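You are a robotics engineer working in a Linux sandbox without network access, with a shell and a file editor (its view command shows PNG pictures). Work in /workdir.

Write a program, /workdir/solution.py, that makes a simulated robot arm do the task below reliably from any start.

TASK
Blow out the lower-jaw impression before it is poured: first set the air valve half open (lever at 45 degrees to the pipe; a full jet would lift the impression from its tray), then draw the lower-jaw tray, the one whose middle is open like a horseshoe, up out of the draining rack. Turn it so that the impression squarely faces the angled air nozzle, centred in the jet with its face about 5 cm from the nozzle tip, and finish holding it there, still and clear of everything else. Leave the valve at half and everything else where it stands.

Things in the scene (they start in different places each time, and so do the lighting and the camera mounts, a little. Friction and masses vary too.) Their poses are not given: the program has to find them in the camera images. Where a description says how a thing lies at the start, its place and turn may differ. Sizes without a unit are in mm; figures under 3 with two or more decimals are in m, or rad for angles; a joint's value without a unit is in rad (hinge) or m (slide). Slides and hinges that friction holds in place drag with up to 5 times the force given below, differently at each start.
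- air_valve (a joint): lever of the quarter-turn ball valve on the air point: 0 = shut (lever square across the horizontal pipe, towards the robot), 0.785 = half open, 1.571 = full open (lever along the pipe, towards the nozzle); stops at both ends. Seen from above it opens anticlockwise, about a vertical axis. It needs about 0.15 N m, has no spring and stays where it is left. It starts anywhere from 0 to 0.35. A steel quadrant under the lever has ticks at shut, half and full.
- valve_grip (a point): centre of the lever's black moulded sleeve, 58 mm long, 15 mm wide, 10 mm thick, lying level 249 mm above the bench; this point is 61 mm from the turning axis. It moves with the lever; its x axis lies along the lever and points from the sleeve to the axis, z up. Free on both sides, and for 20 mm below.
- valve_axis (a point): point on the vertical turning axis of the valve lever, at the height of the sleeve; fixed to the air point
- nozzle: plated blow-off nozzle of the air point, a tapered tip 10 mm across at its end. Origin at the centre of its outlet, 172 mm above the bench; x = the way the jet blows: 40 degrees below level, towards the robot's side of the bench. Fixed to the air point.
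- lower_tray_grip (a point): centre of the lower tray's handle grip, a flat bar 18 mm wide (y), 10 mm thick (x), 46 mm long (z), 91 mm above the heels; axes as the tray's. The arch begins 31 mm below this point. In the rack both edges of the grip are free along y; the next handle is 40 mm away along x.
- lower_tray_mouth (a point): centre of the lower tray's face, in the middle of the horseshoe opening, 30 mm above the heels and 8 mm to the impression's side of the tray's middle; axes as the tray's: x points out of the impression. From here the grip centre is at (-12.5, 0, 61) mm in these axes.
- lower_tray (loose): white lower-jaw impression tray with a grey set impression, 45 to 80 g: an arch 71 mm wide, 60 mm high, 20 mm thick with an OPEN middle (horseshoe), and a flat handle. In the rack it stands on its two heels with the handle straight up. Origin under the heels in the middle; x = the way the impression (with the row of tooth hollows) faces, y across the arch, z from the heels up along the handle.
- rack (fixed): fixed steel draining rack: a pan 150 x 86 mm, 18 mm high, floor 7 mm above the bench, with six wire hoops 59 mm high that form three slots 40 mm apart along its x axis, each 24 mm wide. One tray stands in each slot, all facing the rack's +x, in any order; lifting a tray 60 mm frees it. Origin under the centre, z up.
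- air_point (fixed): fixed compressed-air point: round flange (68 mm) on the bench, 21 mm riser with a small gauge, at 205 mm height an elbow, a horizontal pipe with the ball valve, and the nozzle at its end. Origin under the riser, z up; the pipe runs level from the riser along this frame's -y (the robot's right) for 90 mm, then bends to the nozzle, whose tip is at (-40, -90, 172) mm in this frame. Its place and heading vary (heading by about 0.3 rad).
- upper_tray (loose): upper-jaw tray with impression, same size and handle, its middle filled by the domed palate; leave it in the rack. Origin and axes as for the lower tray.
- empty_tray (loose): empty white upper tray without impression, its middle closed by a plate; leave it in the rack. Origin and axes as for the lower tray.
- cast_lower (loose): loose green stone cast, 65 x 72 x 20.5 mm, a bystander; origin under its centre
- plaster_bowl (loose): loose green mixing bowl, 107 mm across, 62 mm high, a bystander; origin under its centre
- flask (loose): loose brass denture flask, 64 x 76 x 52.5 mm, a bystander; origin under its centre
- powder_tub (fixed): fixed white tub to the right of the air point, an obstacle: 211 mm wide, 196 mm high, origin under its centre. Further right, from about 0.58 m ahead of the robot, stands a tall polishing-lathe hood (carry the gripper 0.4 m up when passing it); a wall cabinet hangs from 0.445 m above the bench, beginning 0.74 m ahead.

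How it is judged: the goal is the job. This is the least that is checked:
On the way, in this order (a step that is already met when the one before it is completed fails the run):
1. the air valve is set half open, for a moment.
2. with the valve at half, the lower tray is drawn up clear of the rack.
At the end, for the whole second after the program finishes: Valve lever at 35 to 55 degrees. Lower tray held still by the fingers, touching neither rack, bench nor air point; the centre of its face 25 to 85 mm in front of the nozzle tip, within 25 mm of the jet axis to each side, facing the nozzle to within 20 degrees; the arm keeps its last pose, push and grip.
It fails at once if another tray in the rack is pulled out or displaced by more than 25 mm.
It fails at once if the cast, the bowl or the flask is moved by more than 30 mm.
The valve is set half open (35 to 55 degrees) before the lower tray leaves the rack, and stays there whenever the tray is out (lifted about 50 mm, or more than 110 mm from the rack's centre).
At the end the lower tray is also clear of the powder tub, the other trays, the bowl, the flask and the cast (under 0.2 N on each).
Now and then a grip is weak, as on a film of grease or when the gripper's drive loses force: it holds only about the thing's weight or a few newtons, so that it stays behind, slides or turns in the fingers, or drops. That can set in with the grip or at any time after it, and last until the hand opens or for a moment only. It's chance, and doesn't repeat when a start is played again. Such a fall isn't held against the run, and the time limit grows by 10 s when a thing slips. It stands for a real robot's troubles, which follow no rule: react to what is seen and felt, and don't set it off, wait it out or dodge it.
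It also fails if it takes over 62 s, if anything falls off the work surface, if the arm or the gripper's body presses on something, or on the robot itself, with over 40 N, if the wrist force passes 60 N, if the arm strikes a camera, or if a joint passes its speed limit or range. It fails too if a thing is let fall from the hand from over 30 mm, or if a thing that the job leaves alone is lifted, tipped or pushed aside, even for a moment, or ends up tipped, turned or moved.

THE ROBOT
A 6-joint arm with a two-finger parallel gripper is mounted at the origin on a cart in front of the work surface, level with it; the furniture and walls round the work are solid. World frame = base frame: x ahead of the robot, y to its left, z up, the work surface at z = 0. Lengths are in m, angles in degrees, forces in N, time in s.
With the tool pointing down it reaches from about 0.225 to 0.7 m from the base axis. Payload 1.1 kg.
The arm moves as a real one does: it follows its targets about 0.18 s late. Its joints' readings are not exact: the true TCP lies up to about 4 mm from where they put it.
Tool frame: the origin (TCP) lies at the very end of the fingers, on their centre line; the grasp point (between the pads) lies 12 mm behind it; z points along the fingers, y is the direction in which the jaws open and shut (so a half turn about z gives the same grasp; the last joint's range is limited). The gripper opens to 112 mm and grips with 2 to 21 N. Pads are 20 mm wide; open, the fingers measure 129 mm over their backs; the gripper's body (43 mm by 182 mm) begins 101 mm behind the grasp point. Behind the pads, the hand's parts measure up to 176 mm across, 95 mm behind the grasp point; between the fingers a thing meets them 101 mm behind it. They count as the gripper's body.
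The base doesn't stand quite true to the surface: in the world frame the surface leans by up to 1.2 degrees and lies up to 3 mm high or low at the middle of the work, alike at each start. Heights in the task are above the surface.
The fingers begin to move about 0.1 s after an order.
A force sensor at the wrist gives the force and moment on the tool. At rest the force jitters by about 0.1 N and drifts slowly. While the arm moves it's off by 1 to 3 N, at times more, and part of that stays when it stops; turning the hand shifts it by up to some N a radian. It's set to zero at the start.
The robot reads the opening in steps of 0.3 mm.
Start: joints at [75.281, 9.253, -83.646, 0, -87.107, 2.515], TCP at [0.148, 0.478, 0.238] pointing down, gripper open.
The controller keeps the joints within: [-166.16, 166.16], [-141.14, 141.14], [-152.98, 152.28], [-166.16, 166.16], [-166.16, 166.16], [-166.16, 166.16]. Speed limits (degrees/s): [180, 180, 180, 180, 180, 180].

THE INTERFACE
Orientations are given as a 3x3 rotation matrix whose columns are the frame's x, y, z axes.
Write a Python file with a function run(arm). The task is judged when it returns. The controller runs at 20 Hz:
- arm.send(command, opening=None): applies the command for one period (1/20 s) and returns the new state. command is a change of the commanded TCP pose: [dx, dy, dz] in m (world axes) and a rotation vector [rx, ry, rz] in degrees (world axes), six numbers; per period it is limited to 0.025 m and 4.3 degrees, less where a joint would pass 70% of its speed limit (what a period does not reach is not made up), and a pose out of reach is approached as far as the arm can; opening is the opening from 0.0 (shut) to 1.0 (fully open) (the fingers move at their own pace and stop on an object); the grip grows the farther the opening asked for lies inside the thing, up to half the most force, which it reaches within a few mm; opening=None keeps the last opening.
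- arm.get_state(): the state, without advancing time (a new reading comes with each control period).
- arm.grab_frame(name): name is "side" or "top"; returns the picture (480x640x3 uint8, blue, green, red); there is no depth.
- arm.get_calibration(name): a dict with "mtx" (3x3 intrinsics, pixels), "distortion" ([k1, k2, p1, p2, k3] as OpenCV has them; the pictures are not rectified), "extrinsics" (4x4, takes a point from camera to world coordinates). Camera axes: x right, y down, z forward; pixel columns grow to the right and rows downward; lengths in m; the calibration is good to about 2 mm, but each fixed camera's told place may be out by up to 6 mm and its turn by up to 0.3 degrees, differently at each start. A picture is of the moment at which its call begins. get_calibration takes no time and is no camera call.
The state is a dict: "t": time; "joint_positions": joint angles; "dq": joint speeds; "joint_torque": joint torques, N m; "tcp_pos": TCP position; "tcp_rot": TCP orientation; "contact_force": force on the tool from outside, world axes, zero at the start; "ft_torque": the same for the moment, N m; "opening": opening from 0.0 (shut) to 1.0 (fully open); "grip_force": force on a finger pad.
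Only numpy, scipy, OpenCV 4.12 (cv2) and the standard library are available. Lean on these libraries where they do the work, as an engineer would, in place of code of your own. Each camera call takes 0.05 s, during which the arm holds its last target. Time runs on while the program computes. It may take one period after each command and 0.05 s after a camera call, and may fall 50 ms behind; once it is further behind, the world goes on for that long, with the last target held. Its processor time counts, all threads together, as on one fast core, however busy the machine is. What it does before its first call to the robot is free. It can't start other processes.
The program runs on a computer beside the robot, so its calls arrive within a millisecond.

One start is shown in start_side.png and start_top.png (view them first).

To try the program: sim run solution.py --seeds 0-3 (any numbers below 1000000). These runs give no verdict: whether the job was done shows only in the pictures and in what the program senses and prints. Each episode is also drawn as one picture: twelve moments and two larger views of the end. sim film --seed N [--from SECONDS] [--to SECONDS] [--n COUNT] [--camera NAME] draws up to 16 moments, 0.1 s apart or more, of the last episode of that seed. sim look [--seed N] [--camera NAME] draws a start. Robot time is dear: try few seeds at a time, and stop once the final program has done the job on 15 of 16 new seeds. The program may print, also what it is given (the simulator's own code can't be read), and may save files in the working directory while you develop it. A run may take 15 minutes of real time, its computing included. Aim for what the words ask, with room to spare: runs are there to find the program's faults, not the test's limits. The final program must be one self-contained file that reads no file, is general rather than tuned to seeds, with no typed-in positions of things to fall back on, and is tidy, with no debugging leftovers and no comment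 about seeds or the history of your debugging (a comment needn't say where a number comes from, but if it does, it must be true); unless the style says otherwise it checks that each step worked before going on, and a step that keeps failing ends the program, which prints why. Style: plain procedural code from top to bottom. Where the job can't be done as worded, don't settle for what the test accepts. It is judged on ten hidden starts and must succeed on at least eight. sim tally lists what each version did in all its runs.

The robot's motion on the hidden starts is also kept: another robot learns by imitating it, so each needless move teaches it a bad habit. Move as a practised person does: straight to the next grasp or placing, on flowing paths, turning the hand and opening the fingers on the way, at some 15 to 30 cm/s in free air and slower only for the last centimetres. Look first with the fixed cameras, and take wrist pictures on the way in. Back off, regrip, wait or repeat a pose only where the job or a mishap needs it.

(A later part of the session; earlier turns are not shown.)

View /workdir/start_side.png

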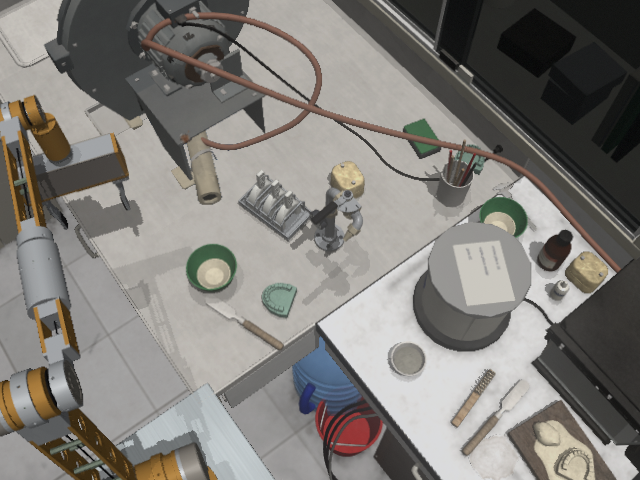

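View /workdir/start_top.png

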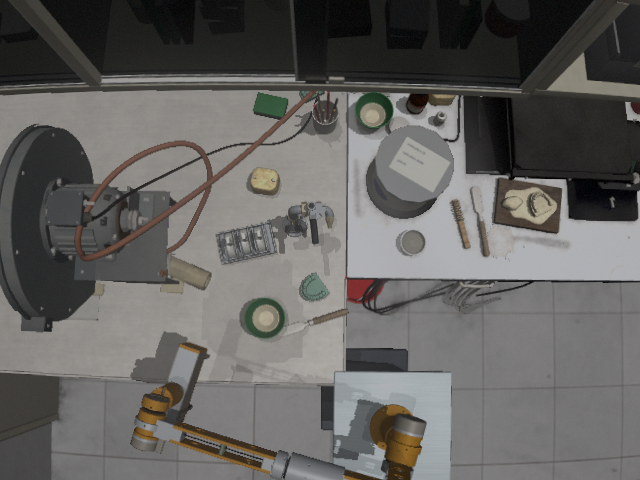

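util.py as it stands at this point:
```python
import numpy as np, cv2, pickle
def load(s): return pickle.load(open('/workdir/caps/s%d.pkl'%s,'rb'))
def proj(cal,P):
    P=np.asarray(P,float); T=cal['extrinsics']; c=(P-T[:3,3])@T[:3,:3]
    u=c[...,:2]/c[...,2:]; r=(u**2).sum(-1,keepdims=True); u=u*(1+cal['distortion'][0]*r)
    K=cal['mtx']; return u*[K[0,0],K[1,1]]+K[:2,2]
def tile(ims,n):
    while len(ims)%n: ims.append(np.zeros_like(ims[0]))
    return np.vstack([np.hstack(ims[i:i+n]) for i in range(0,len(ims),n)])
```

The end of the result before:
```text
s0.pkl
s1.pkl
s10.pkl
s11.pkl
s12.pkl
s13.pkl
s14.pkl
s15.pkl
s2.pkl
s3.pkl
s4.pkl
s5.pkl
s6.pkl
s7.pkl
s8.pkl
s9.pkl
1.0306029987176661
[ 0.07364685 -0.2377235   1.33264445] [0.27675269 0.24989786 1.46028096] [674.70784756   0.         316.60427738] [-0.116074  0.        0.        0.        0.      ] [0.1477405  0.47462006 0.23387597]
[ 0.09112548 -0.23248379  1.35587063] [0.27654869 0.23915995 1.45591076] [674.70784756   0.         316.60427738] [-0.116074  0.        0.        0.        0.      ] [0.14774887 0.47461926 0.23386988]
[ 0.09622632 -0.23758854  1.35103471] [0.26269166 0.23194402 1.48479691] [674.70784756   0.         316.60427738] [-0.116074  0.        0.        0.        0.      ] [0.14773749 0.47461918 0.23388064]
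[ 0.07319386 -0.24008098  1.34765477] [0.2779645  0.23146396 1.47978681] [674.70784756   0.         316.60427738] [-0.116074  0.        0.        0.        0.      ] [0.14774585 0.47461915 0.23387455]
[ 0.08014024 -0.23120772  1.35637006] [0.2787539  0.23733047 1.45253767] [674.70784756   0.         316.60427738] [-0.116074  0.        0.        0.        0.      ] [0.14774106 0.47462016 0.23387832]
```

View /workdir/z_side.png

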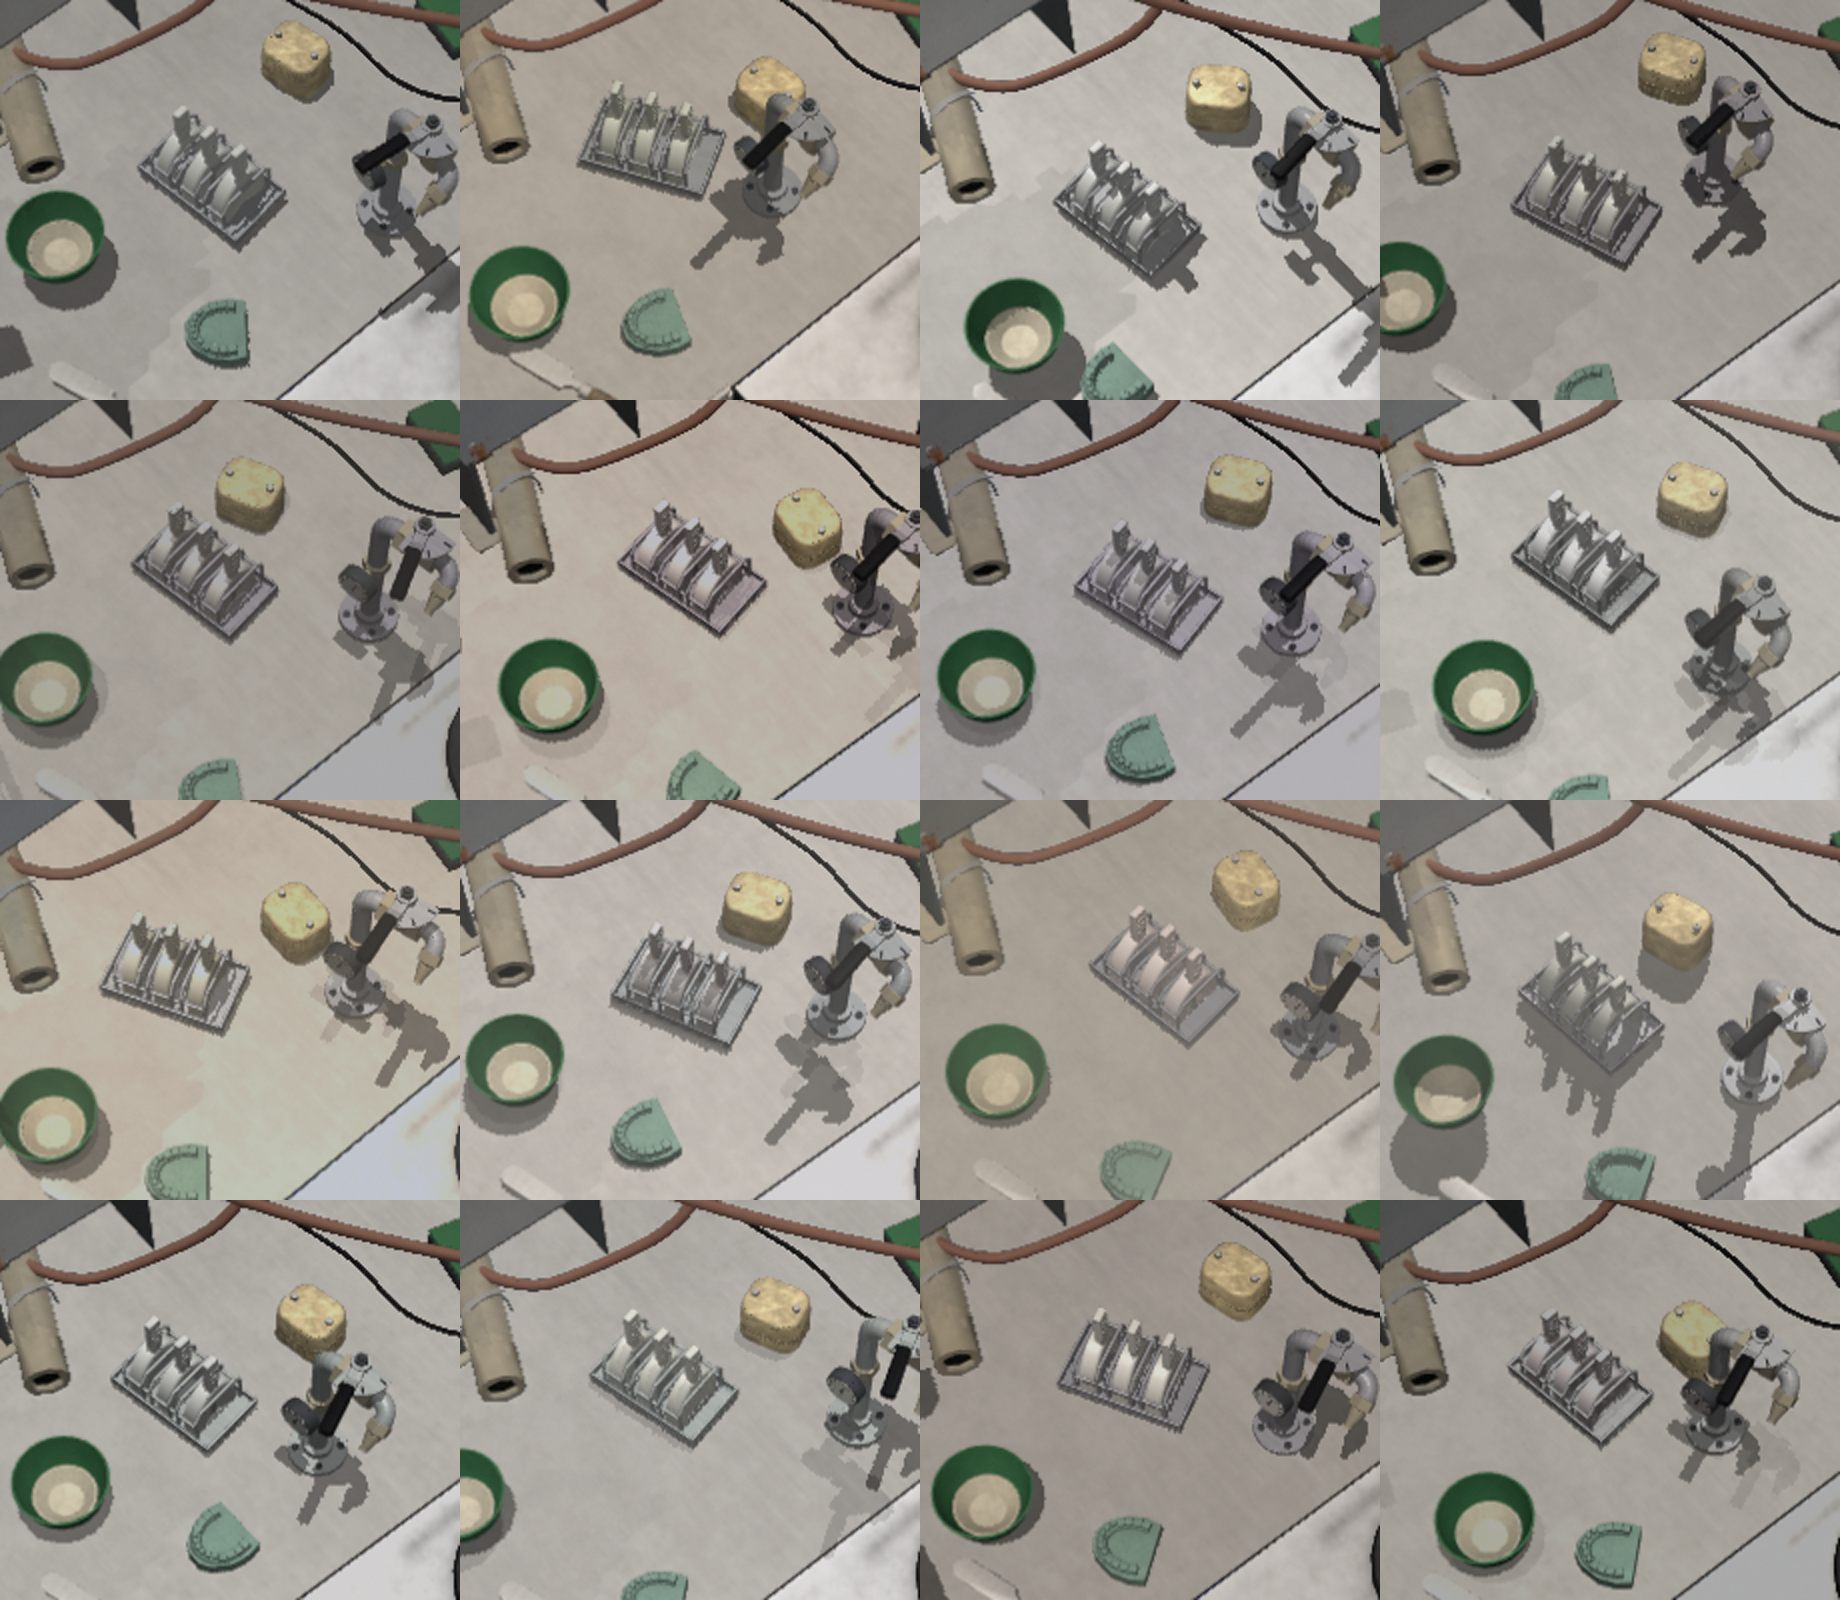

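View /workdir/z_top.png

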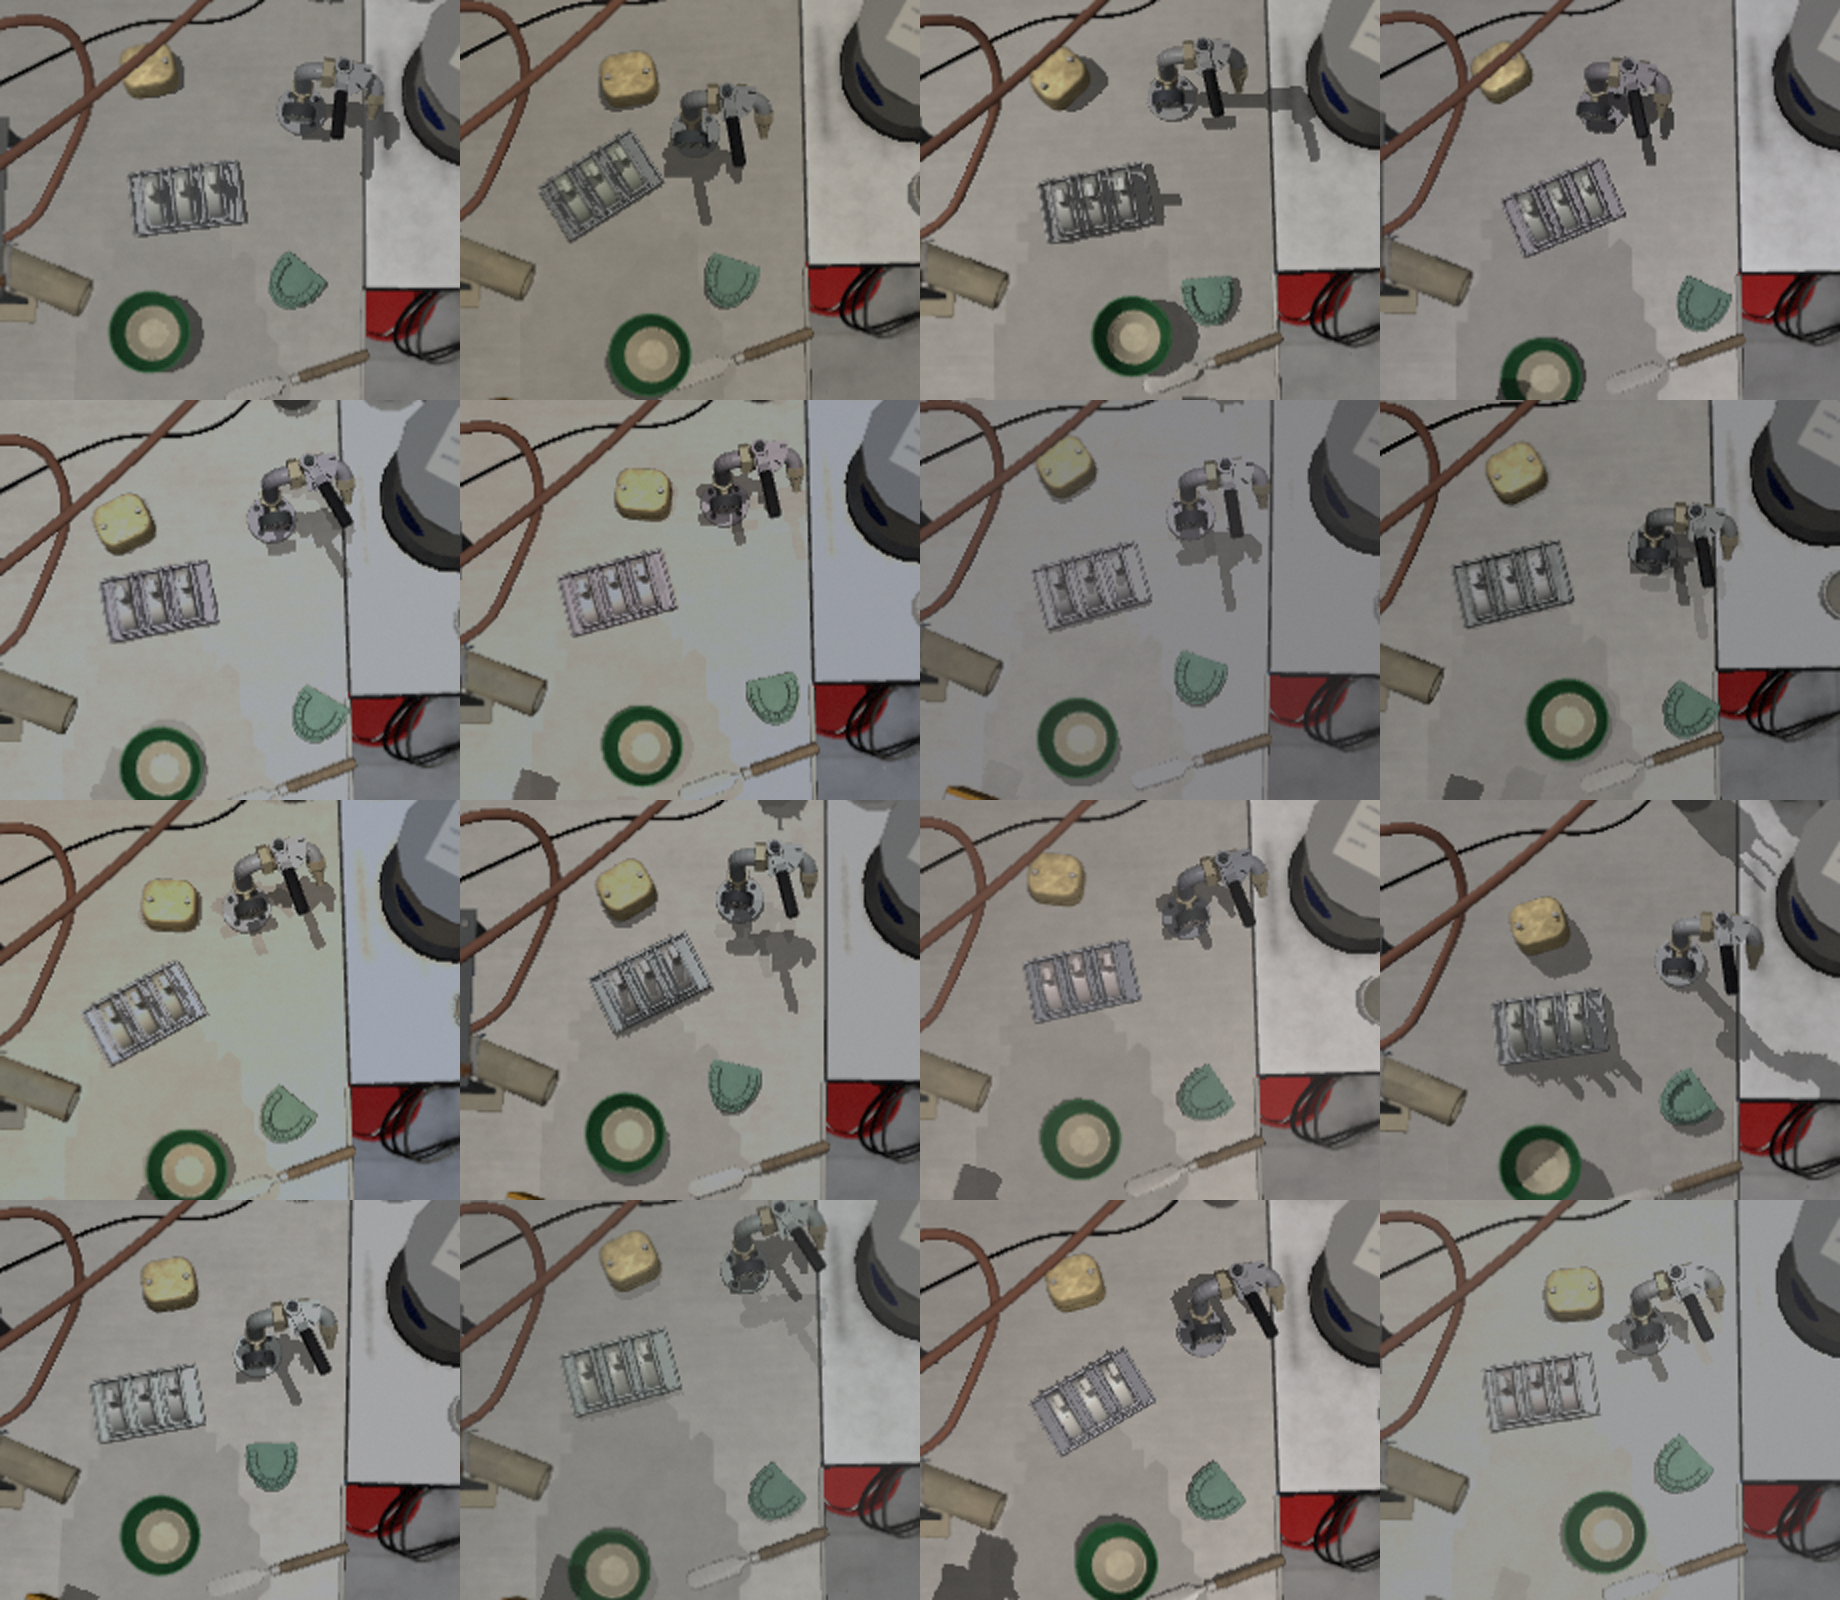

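```bash
cd /workdir; python3 -c "
from util import *
C=[(212,175),(190,145),(210,210),(205,205),(203,175),(230,170),(230,188),(205,165),(175,175),(228,185),(243,178),(210,200),(185,185),(203,180),(215,172),(202,180)]
ims=[]
for s in range(16):
    x,y=180+C[s][0]//2,110+C[s][1]//2
    d=load(s); im=(d['side'][0].astype(float)+d['side'][1])/2
    im=im[y-38:y+37,x-42:x+43]; im=(im-np.percentile(im,1))/(np.percentile(im,99.8)-np.percentile(im,1))*255
    ims.append(cv2.resize(np.clip(im,0,255).astype('uint8'),None,fx=8,fy=8,interpolation=cv2.INTER_LANCZOS4))
cv2.imwrite('z1.png',tile(ims[:6],3));cv2.imwrite('z2.png',tile(ims[6:12],3))
"
```

View /workdir/z1.png

View /workdir/z2.png

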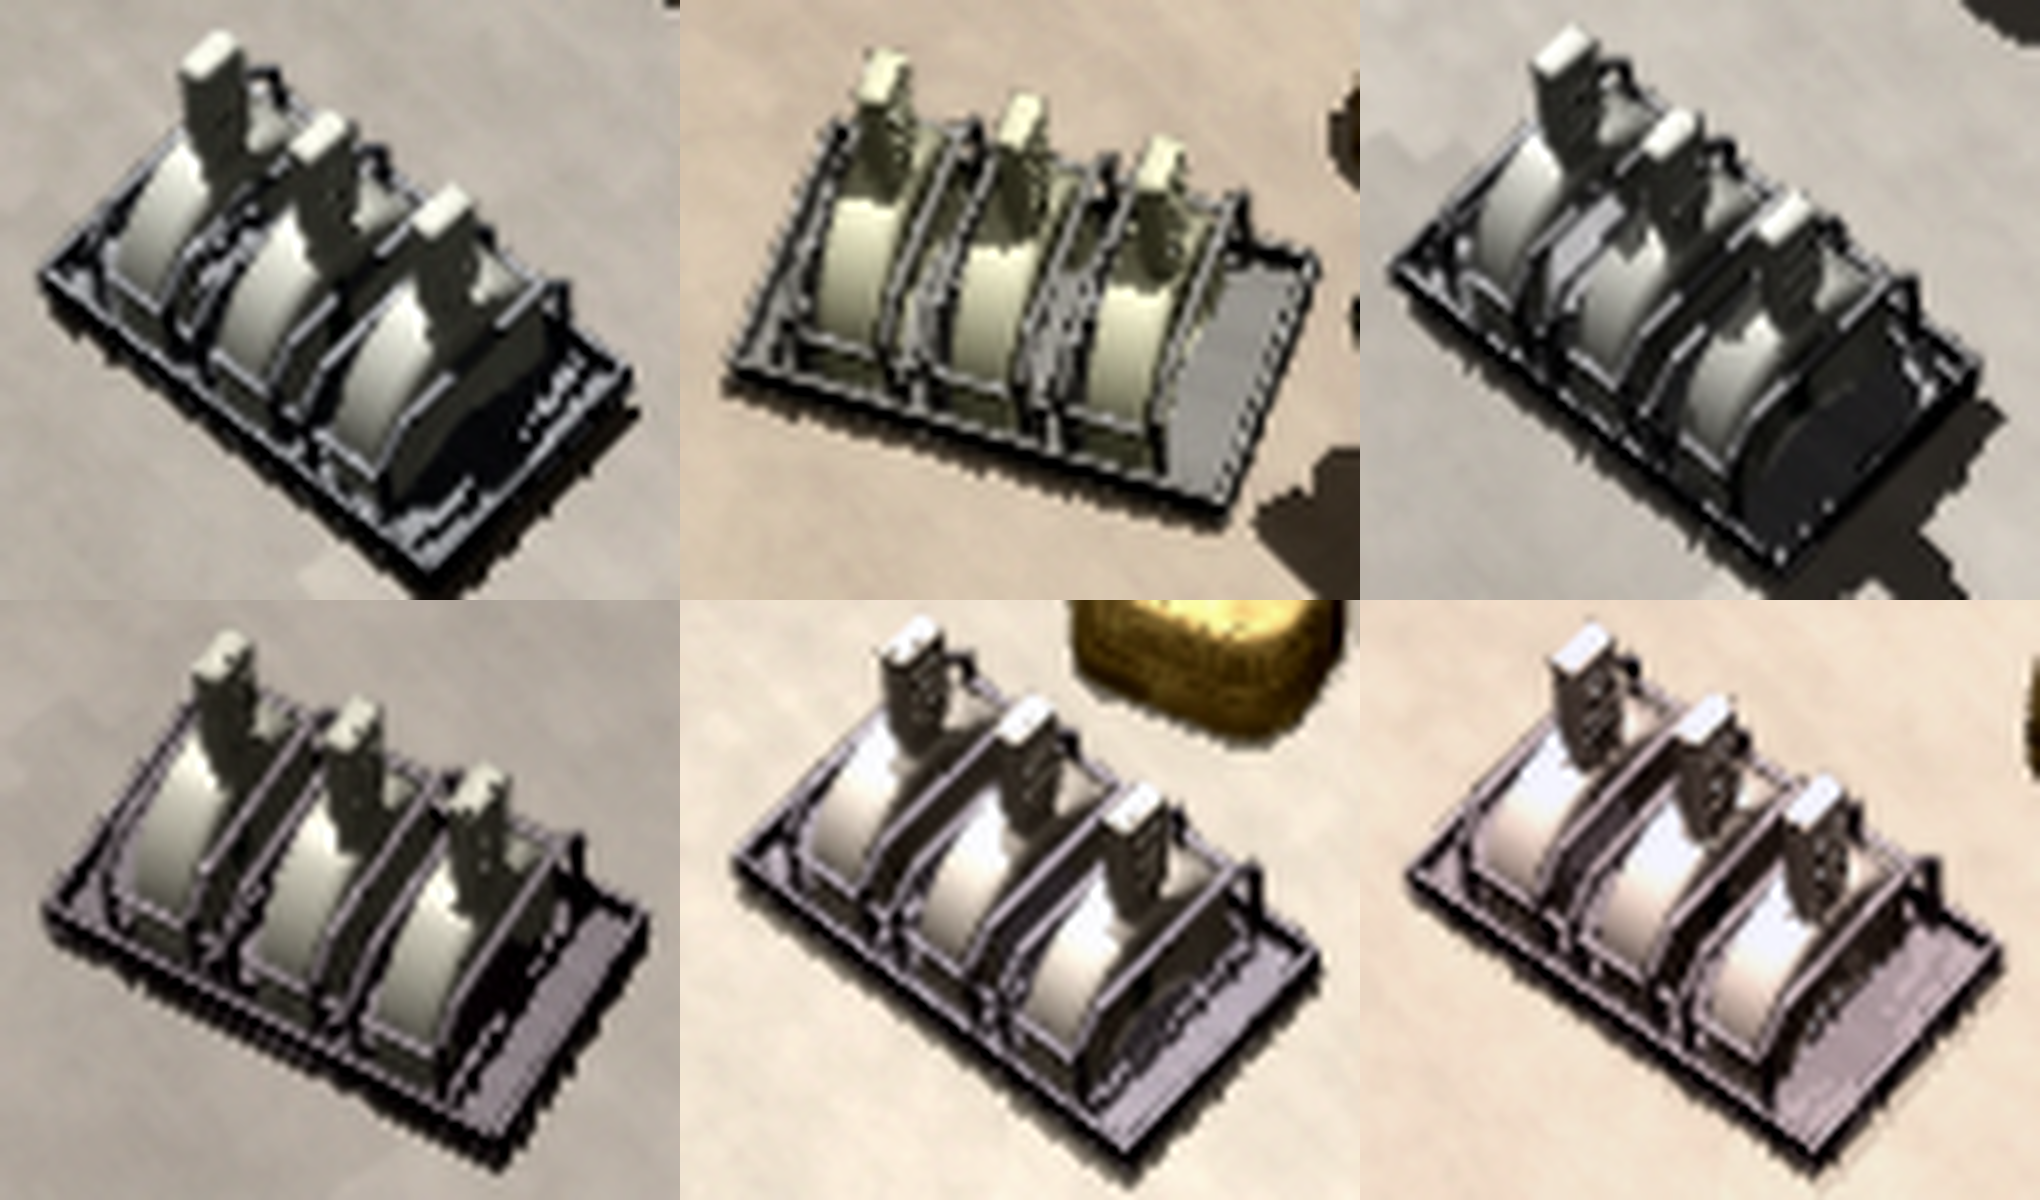

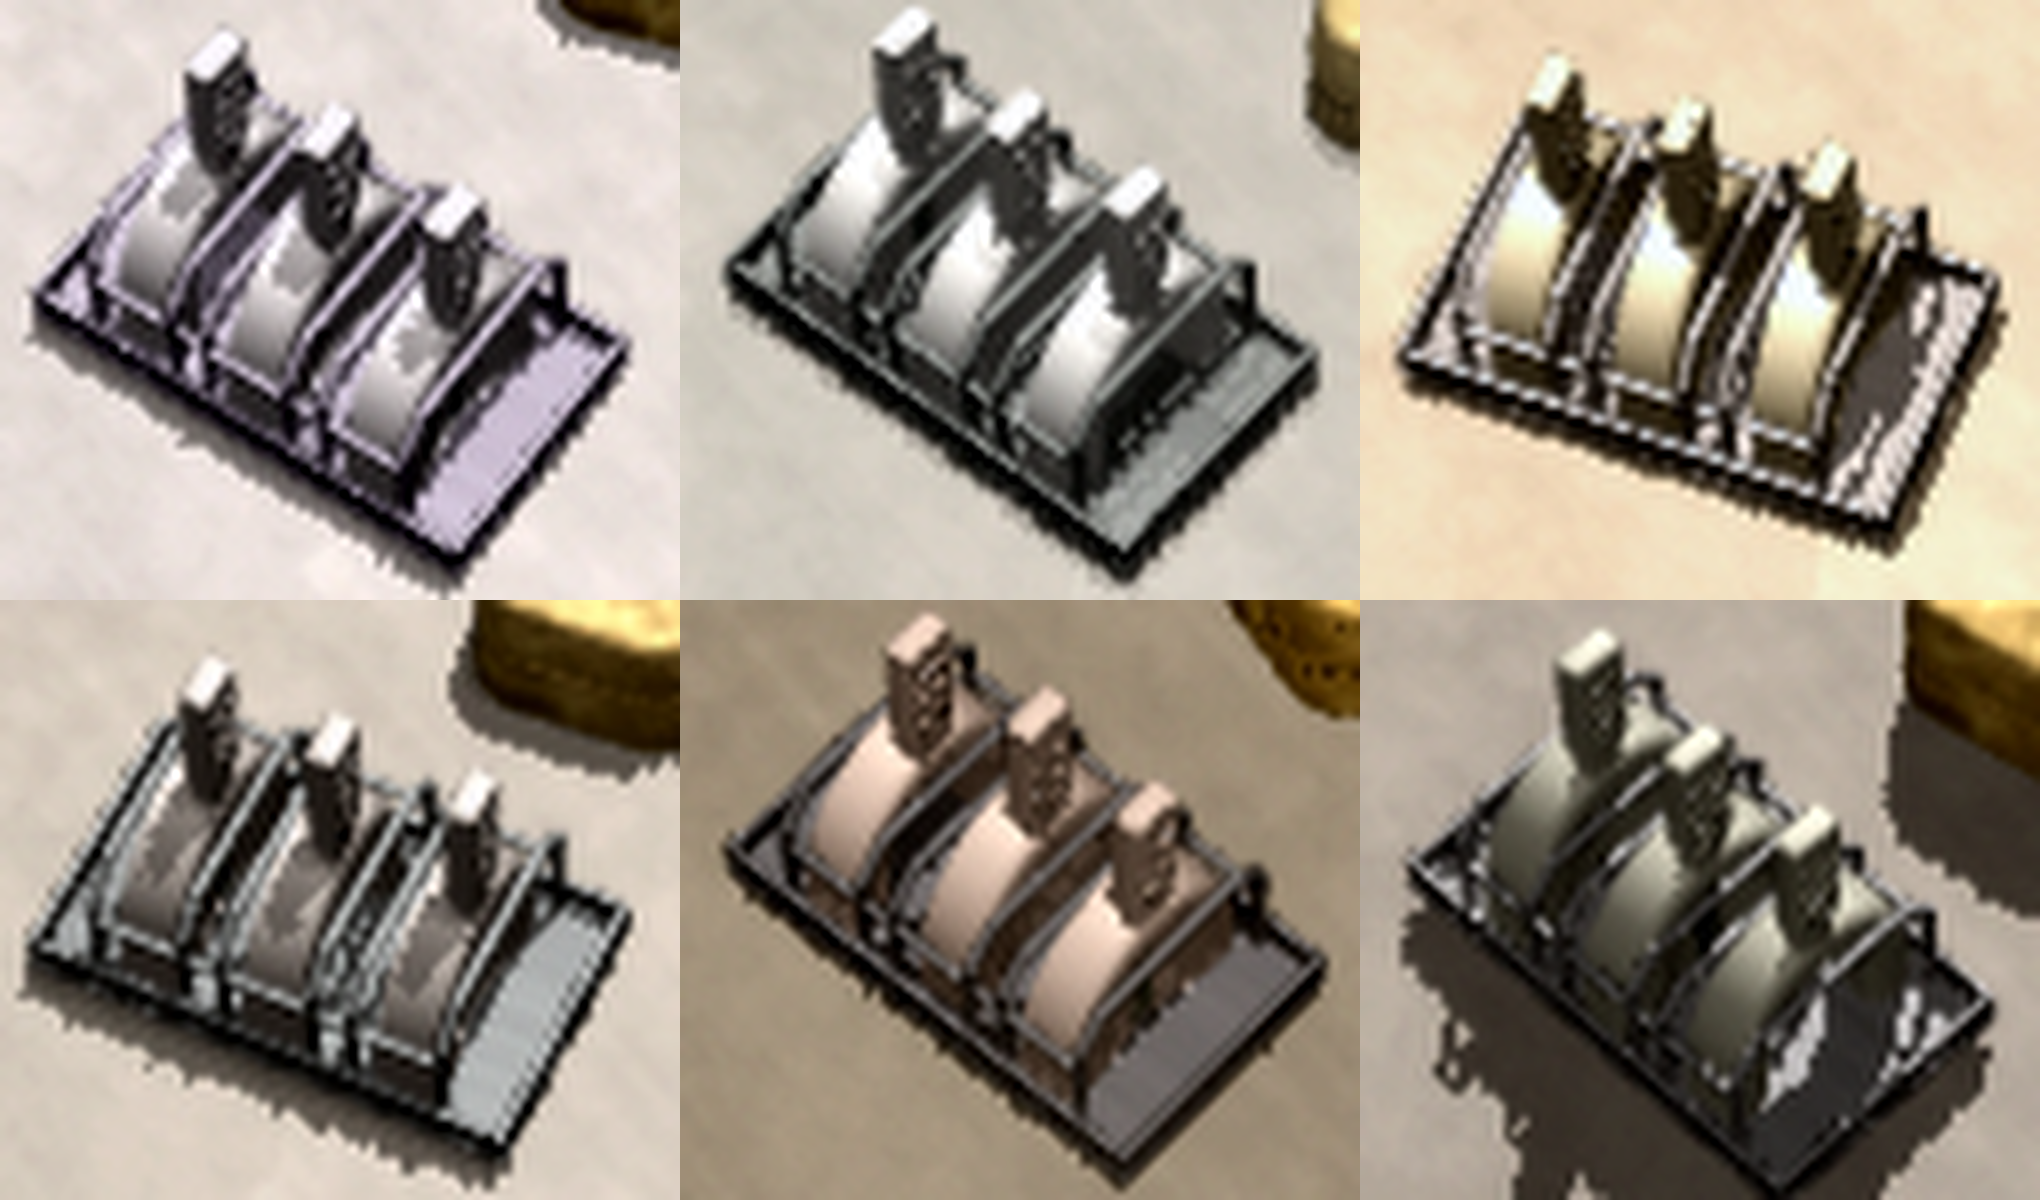

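```bash
cd /workdir; python3 -c "
from util import *
C=[(212,175),(190,145),(210,210),(205,205),(203,175),(230,170),(230,188),(205,165),(175,175),(228,185),(243,178),(210,200),(185,185),(203,180),(215,172),(202,180)]
ims=[]
for s in range(16):
    x,y=180+C[s][0]//2,110+C[s][1]//2
    d=load(s); im=(d['side'][0].astype(float)+d['side'][1])/2
    im=im[y-38:y+37,x-42:x+43]
    c=np.log((im[...,2]+im[...,1])/2/im[...,0]); c-=np.median(c[:10]); print(s,np.percentile(c,[2,10,50,90,98]).round(3))
    c=(c+0.12)/0.18*255
    ims.append(cv2.resize(cv2.applyColorMap(np.clip(c,0,255).astype('uint8'),cv2.COLORMAP_TURBO),None,fx=8,fy=8,interpolation=cv2.INTER_NEAREST))
cv2.imwrite('z1.png',tile(ims[:6],3));cv2.imwrite('z2.png',tile(ims[6:12],3))
"
```

View /workdir/z1.png

View /workdir/z2.png

```text
0 [-0.066 -0.059 -0.003  0.003  0.006]
1 [-0.074 -0.067 -0.002  0.005  0.01 ]
2 [-0.055 -0.047 -0.003  0.003  0.005]
3 [-0.06  -0.053 -0.002  0.005  0.01 ]
4 [-0.085 -0.075 -0.006  0.001  0.213]
5 [-0.122 -0.08  -0.008  0.003  0.006]
6 [-0.071 -0.065 -0.004  0.003  0.006]
7 [-0.048 -0.036 -0.004  0.003  0.009]
8 [-0.103 -0.077 -0.008  0.007  0.02 ]
9 [-0.061 -0.055 -0.005  0.003  0.206]
10 [-0.081 -0.07  -0.005  0.002  0.185]
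11 [-0.049 -0.041 -0.003  0.004  0.195]
12 [-0.045 -0.039 -0.003  0.003  0.005]
13 [-0.042 -0.036 -0.001  0.011  0.017]
14 [-0.081 -0.075 -0.003  0.003  0.007]
15 [-0.063 -0.054 -0.003  0.003  0.007]
```

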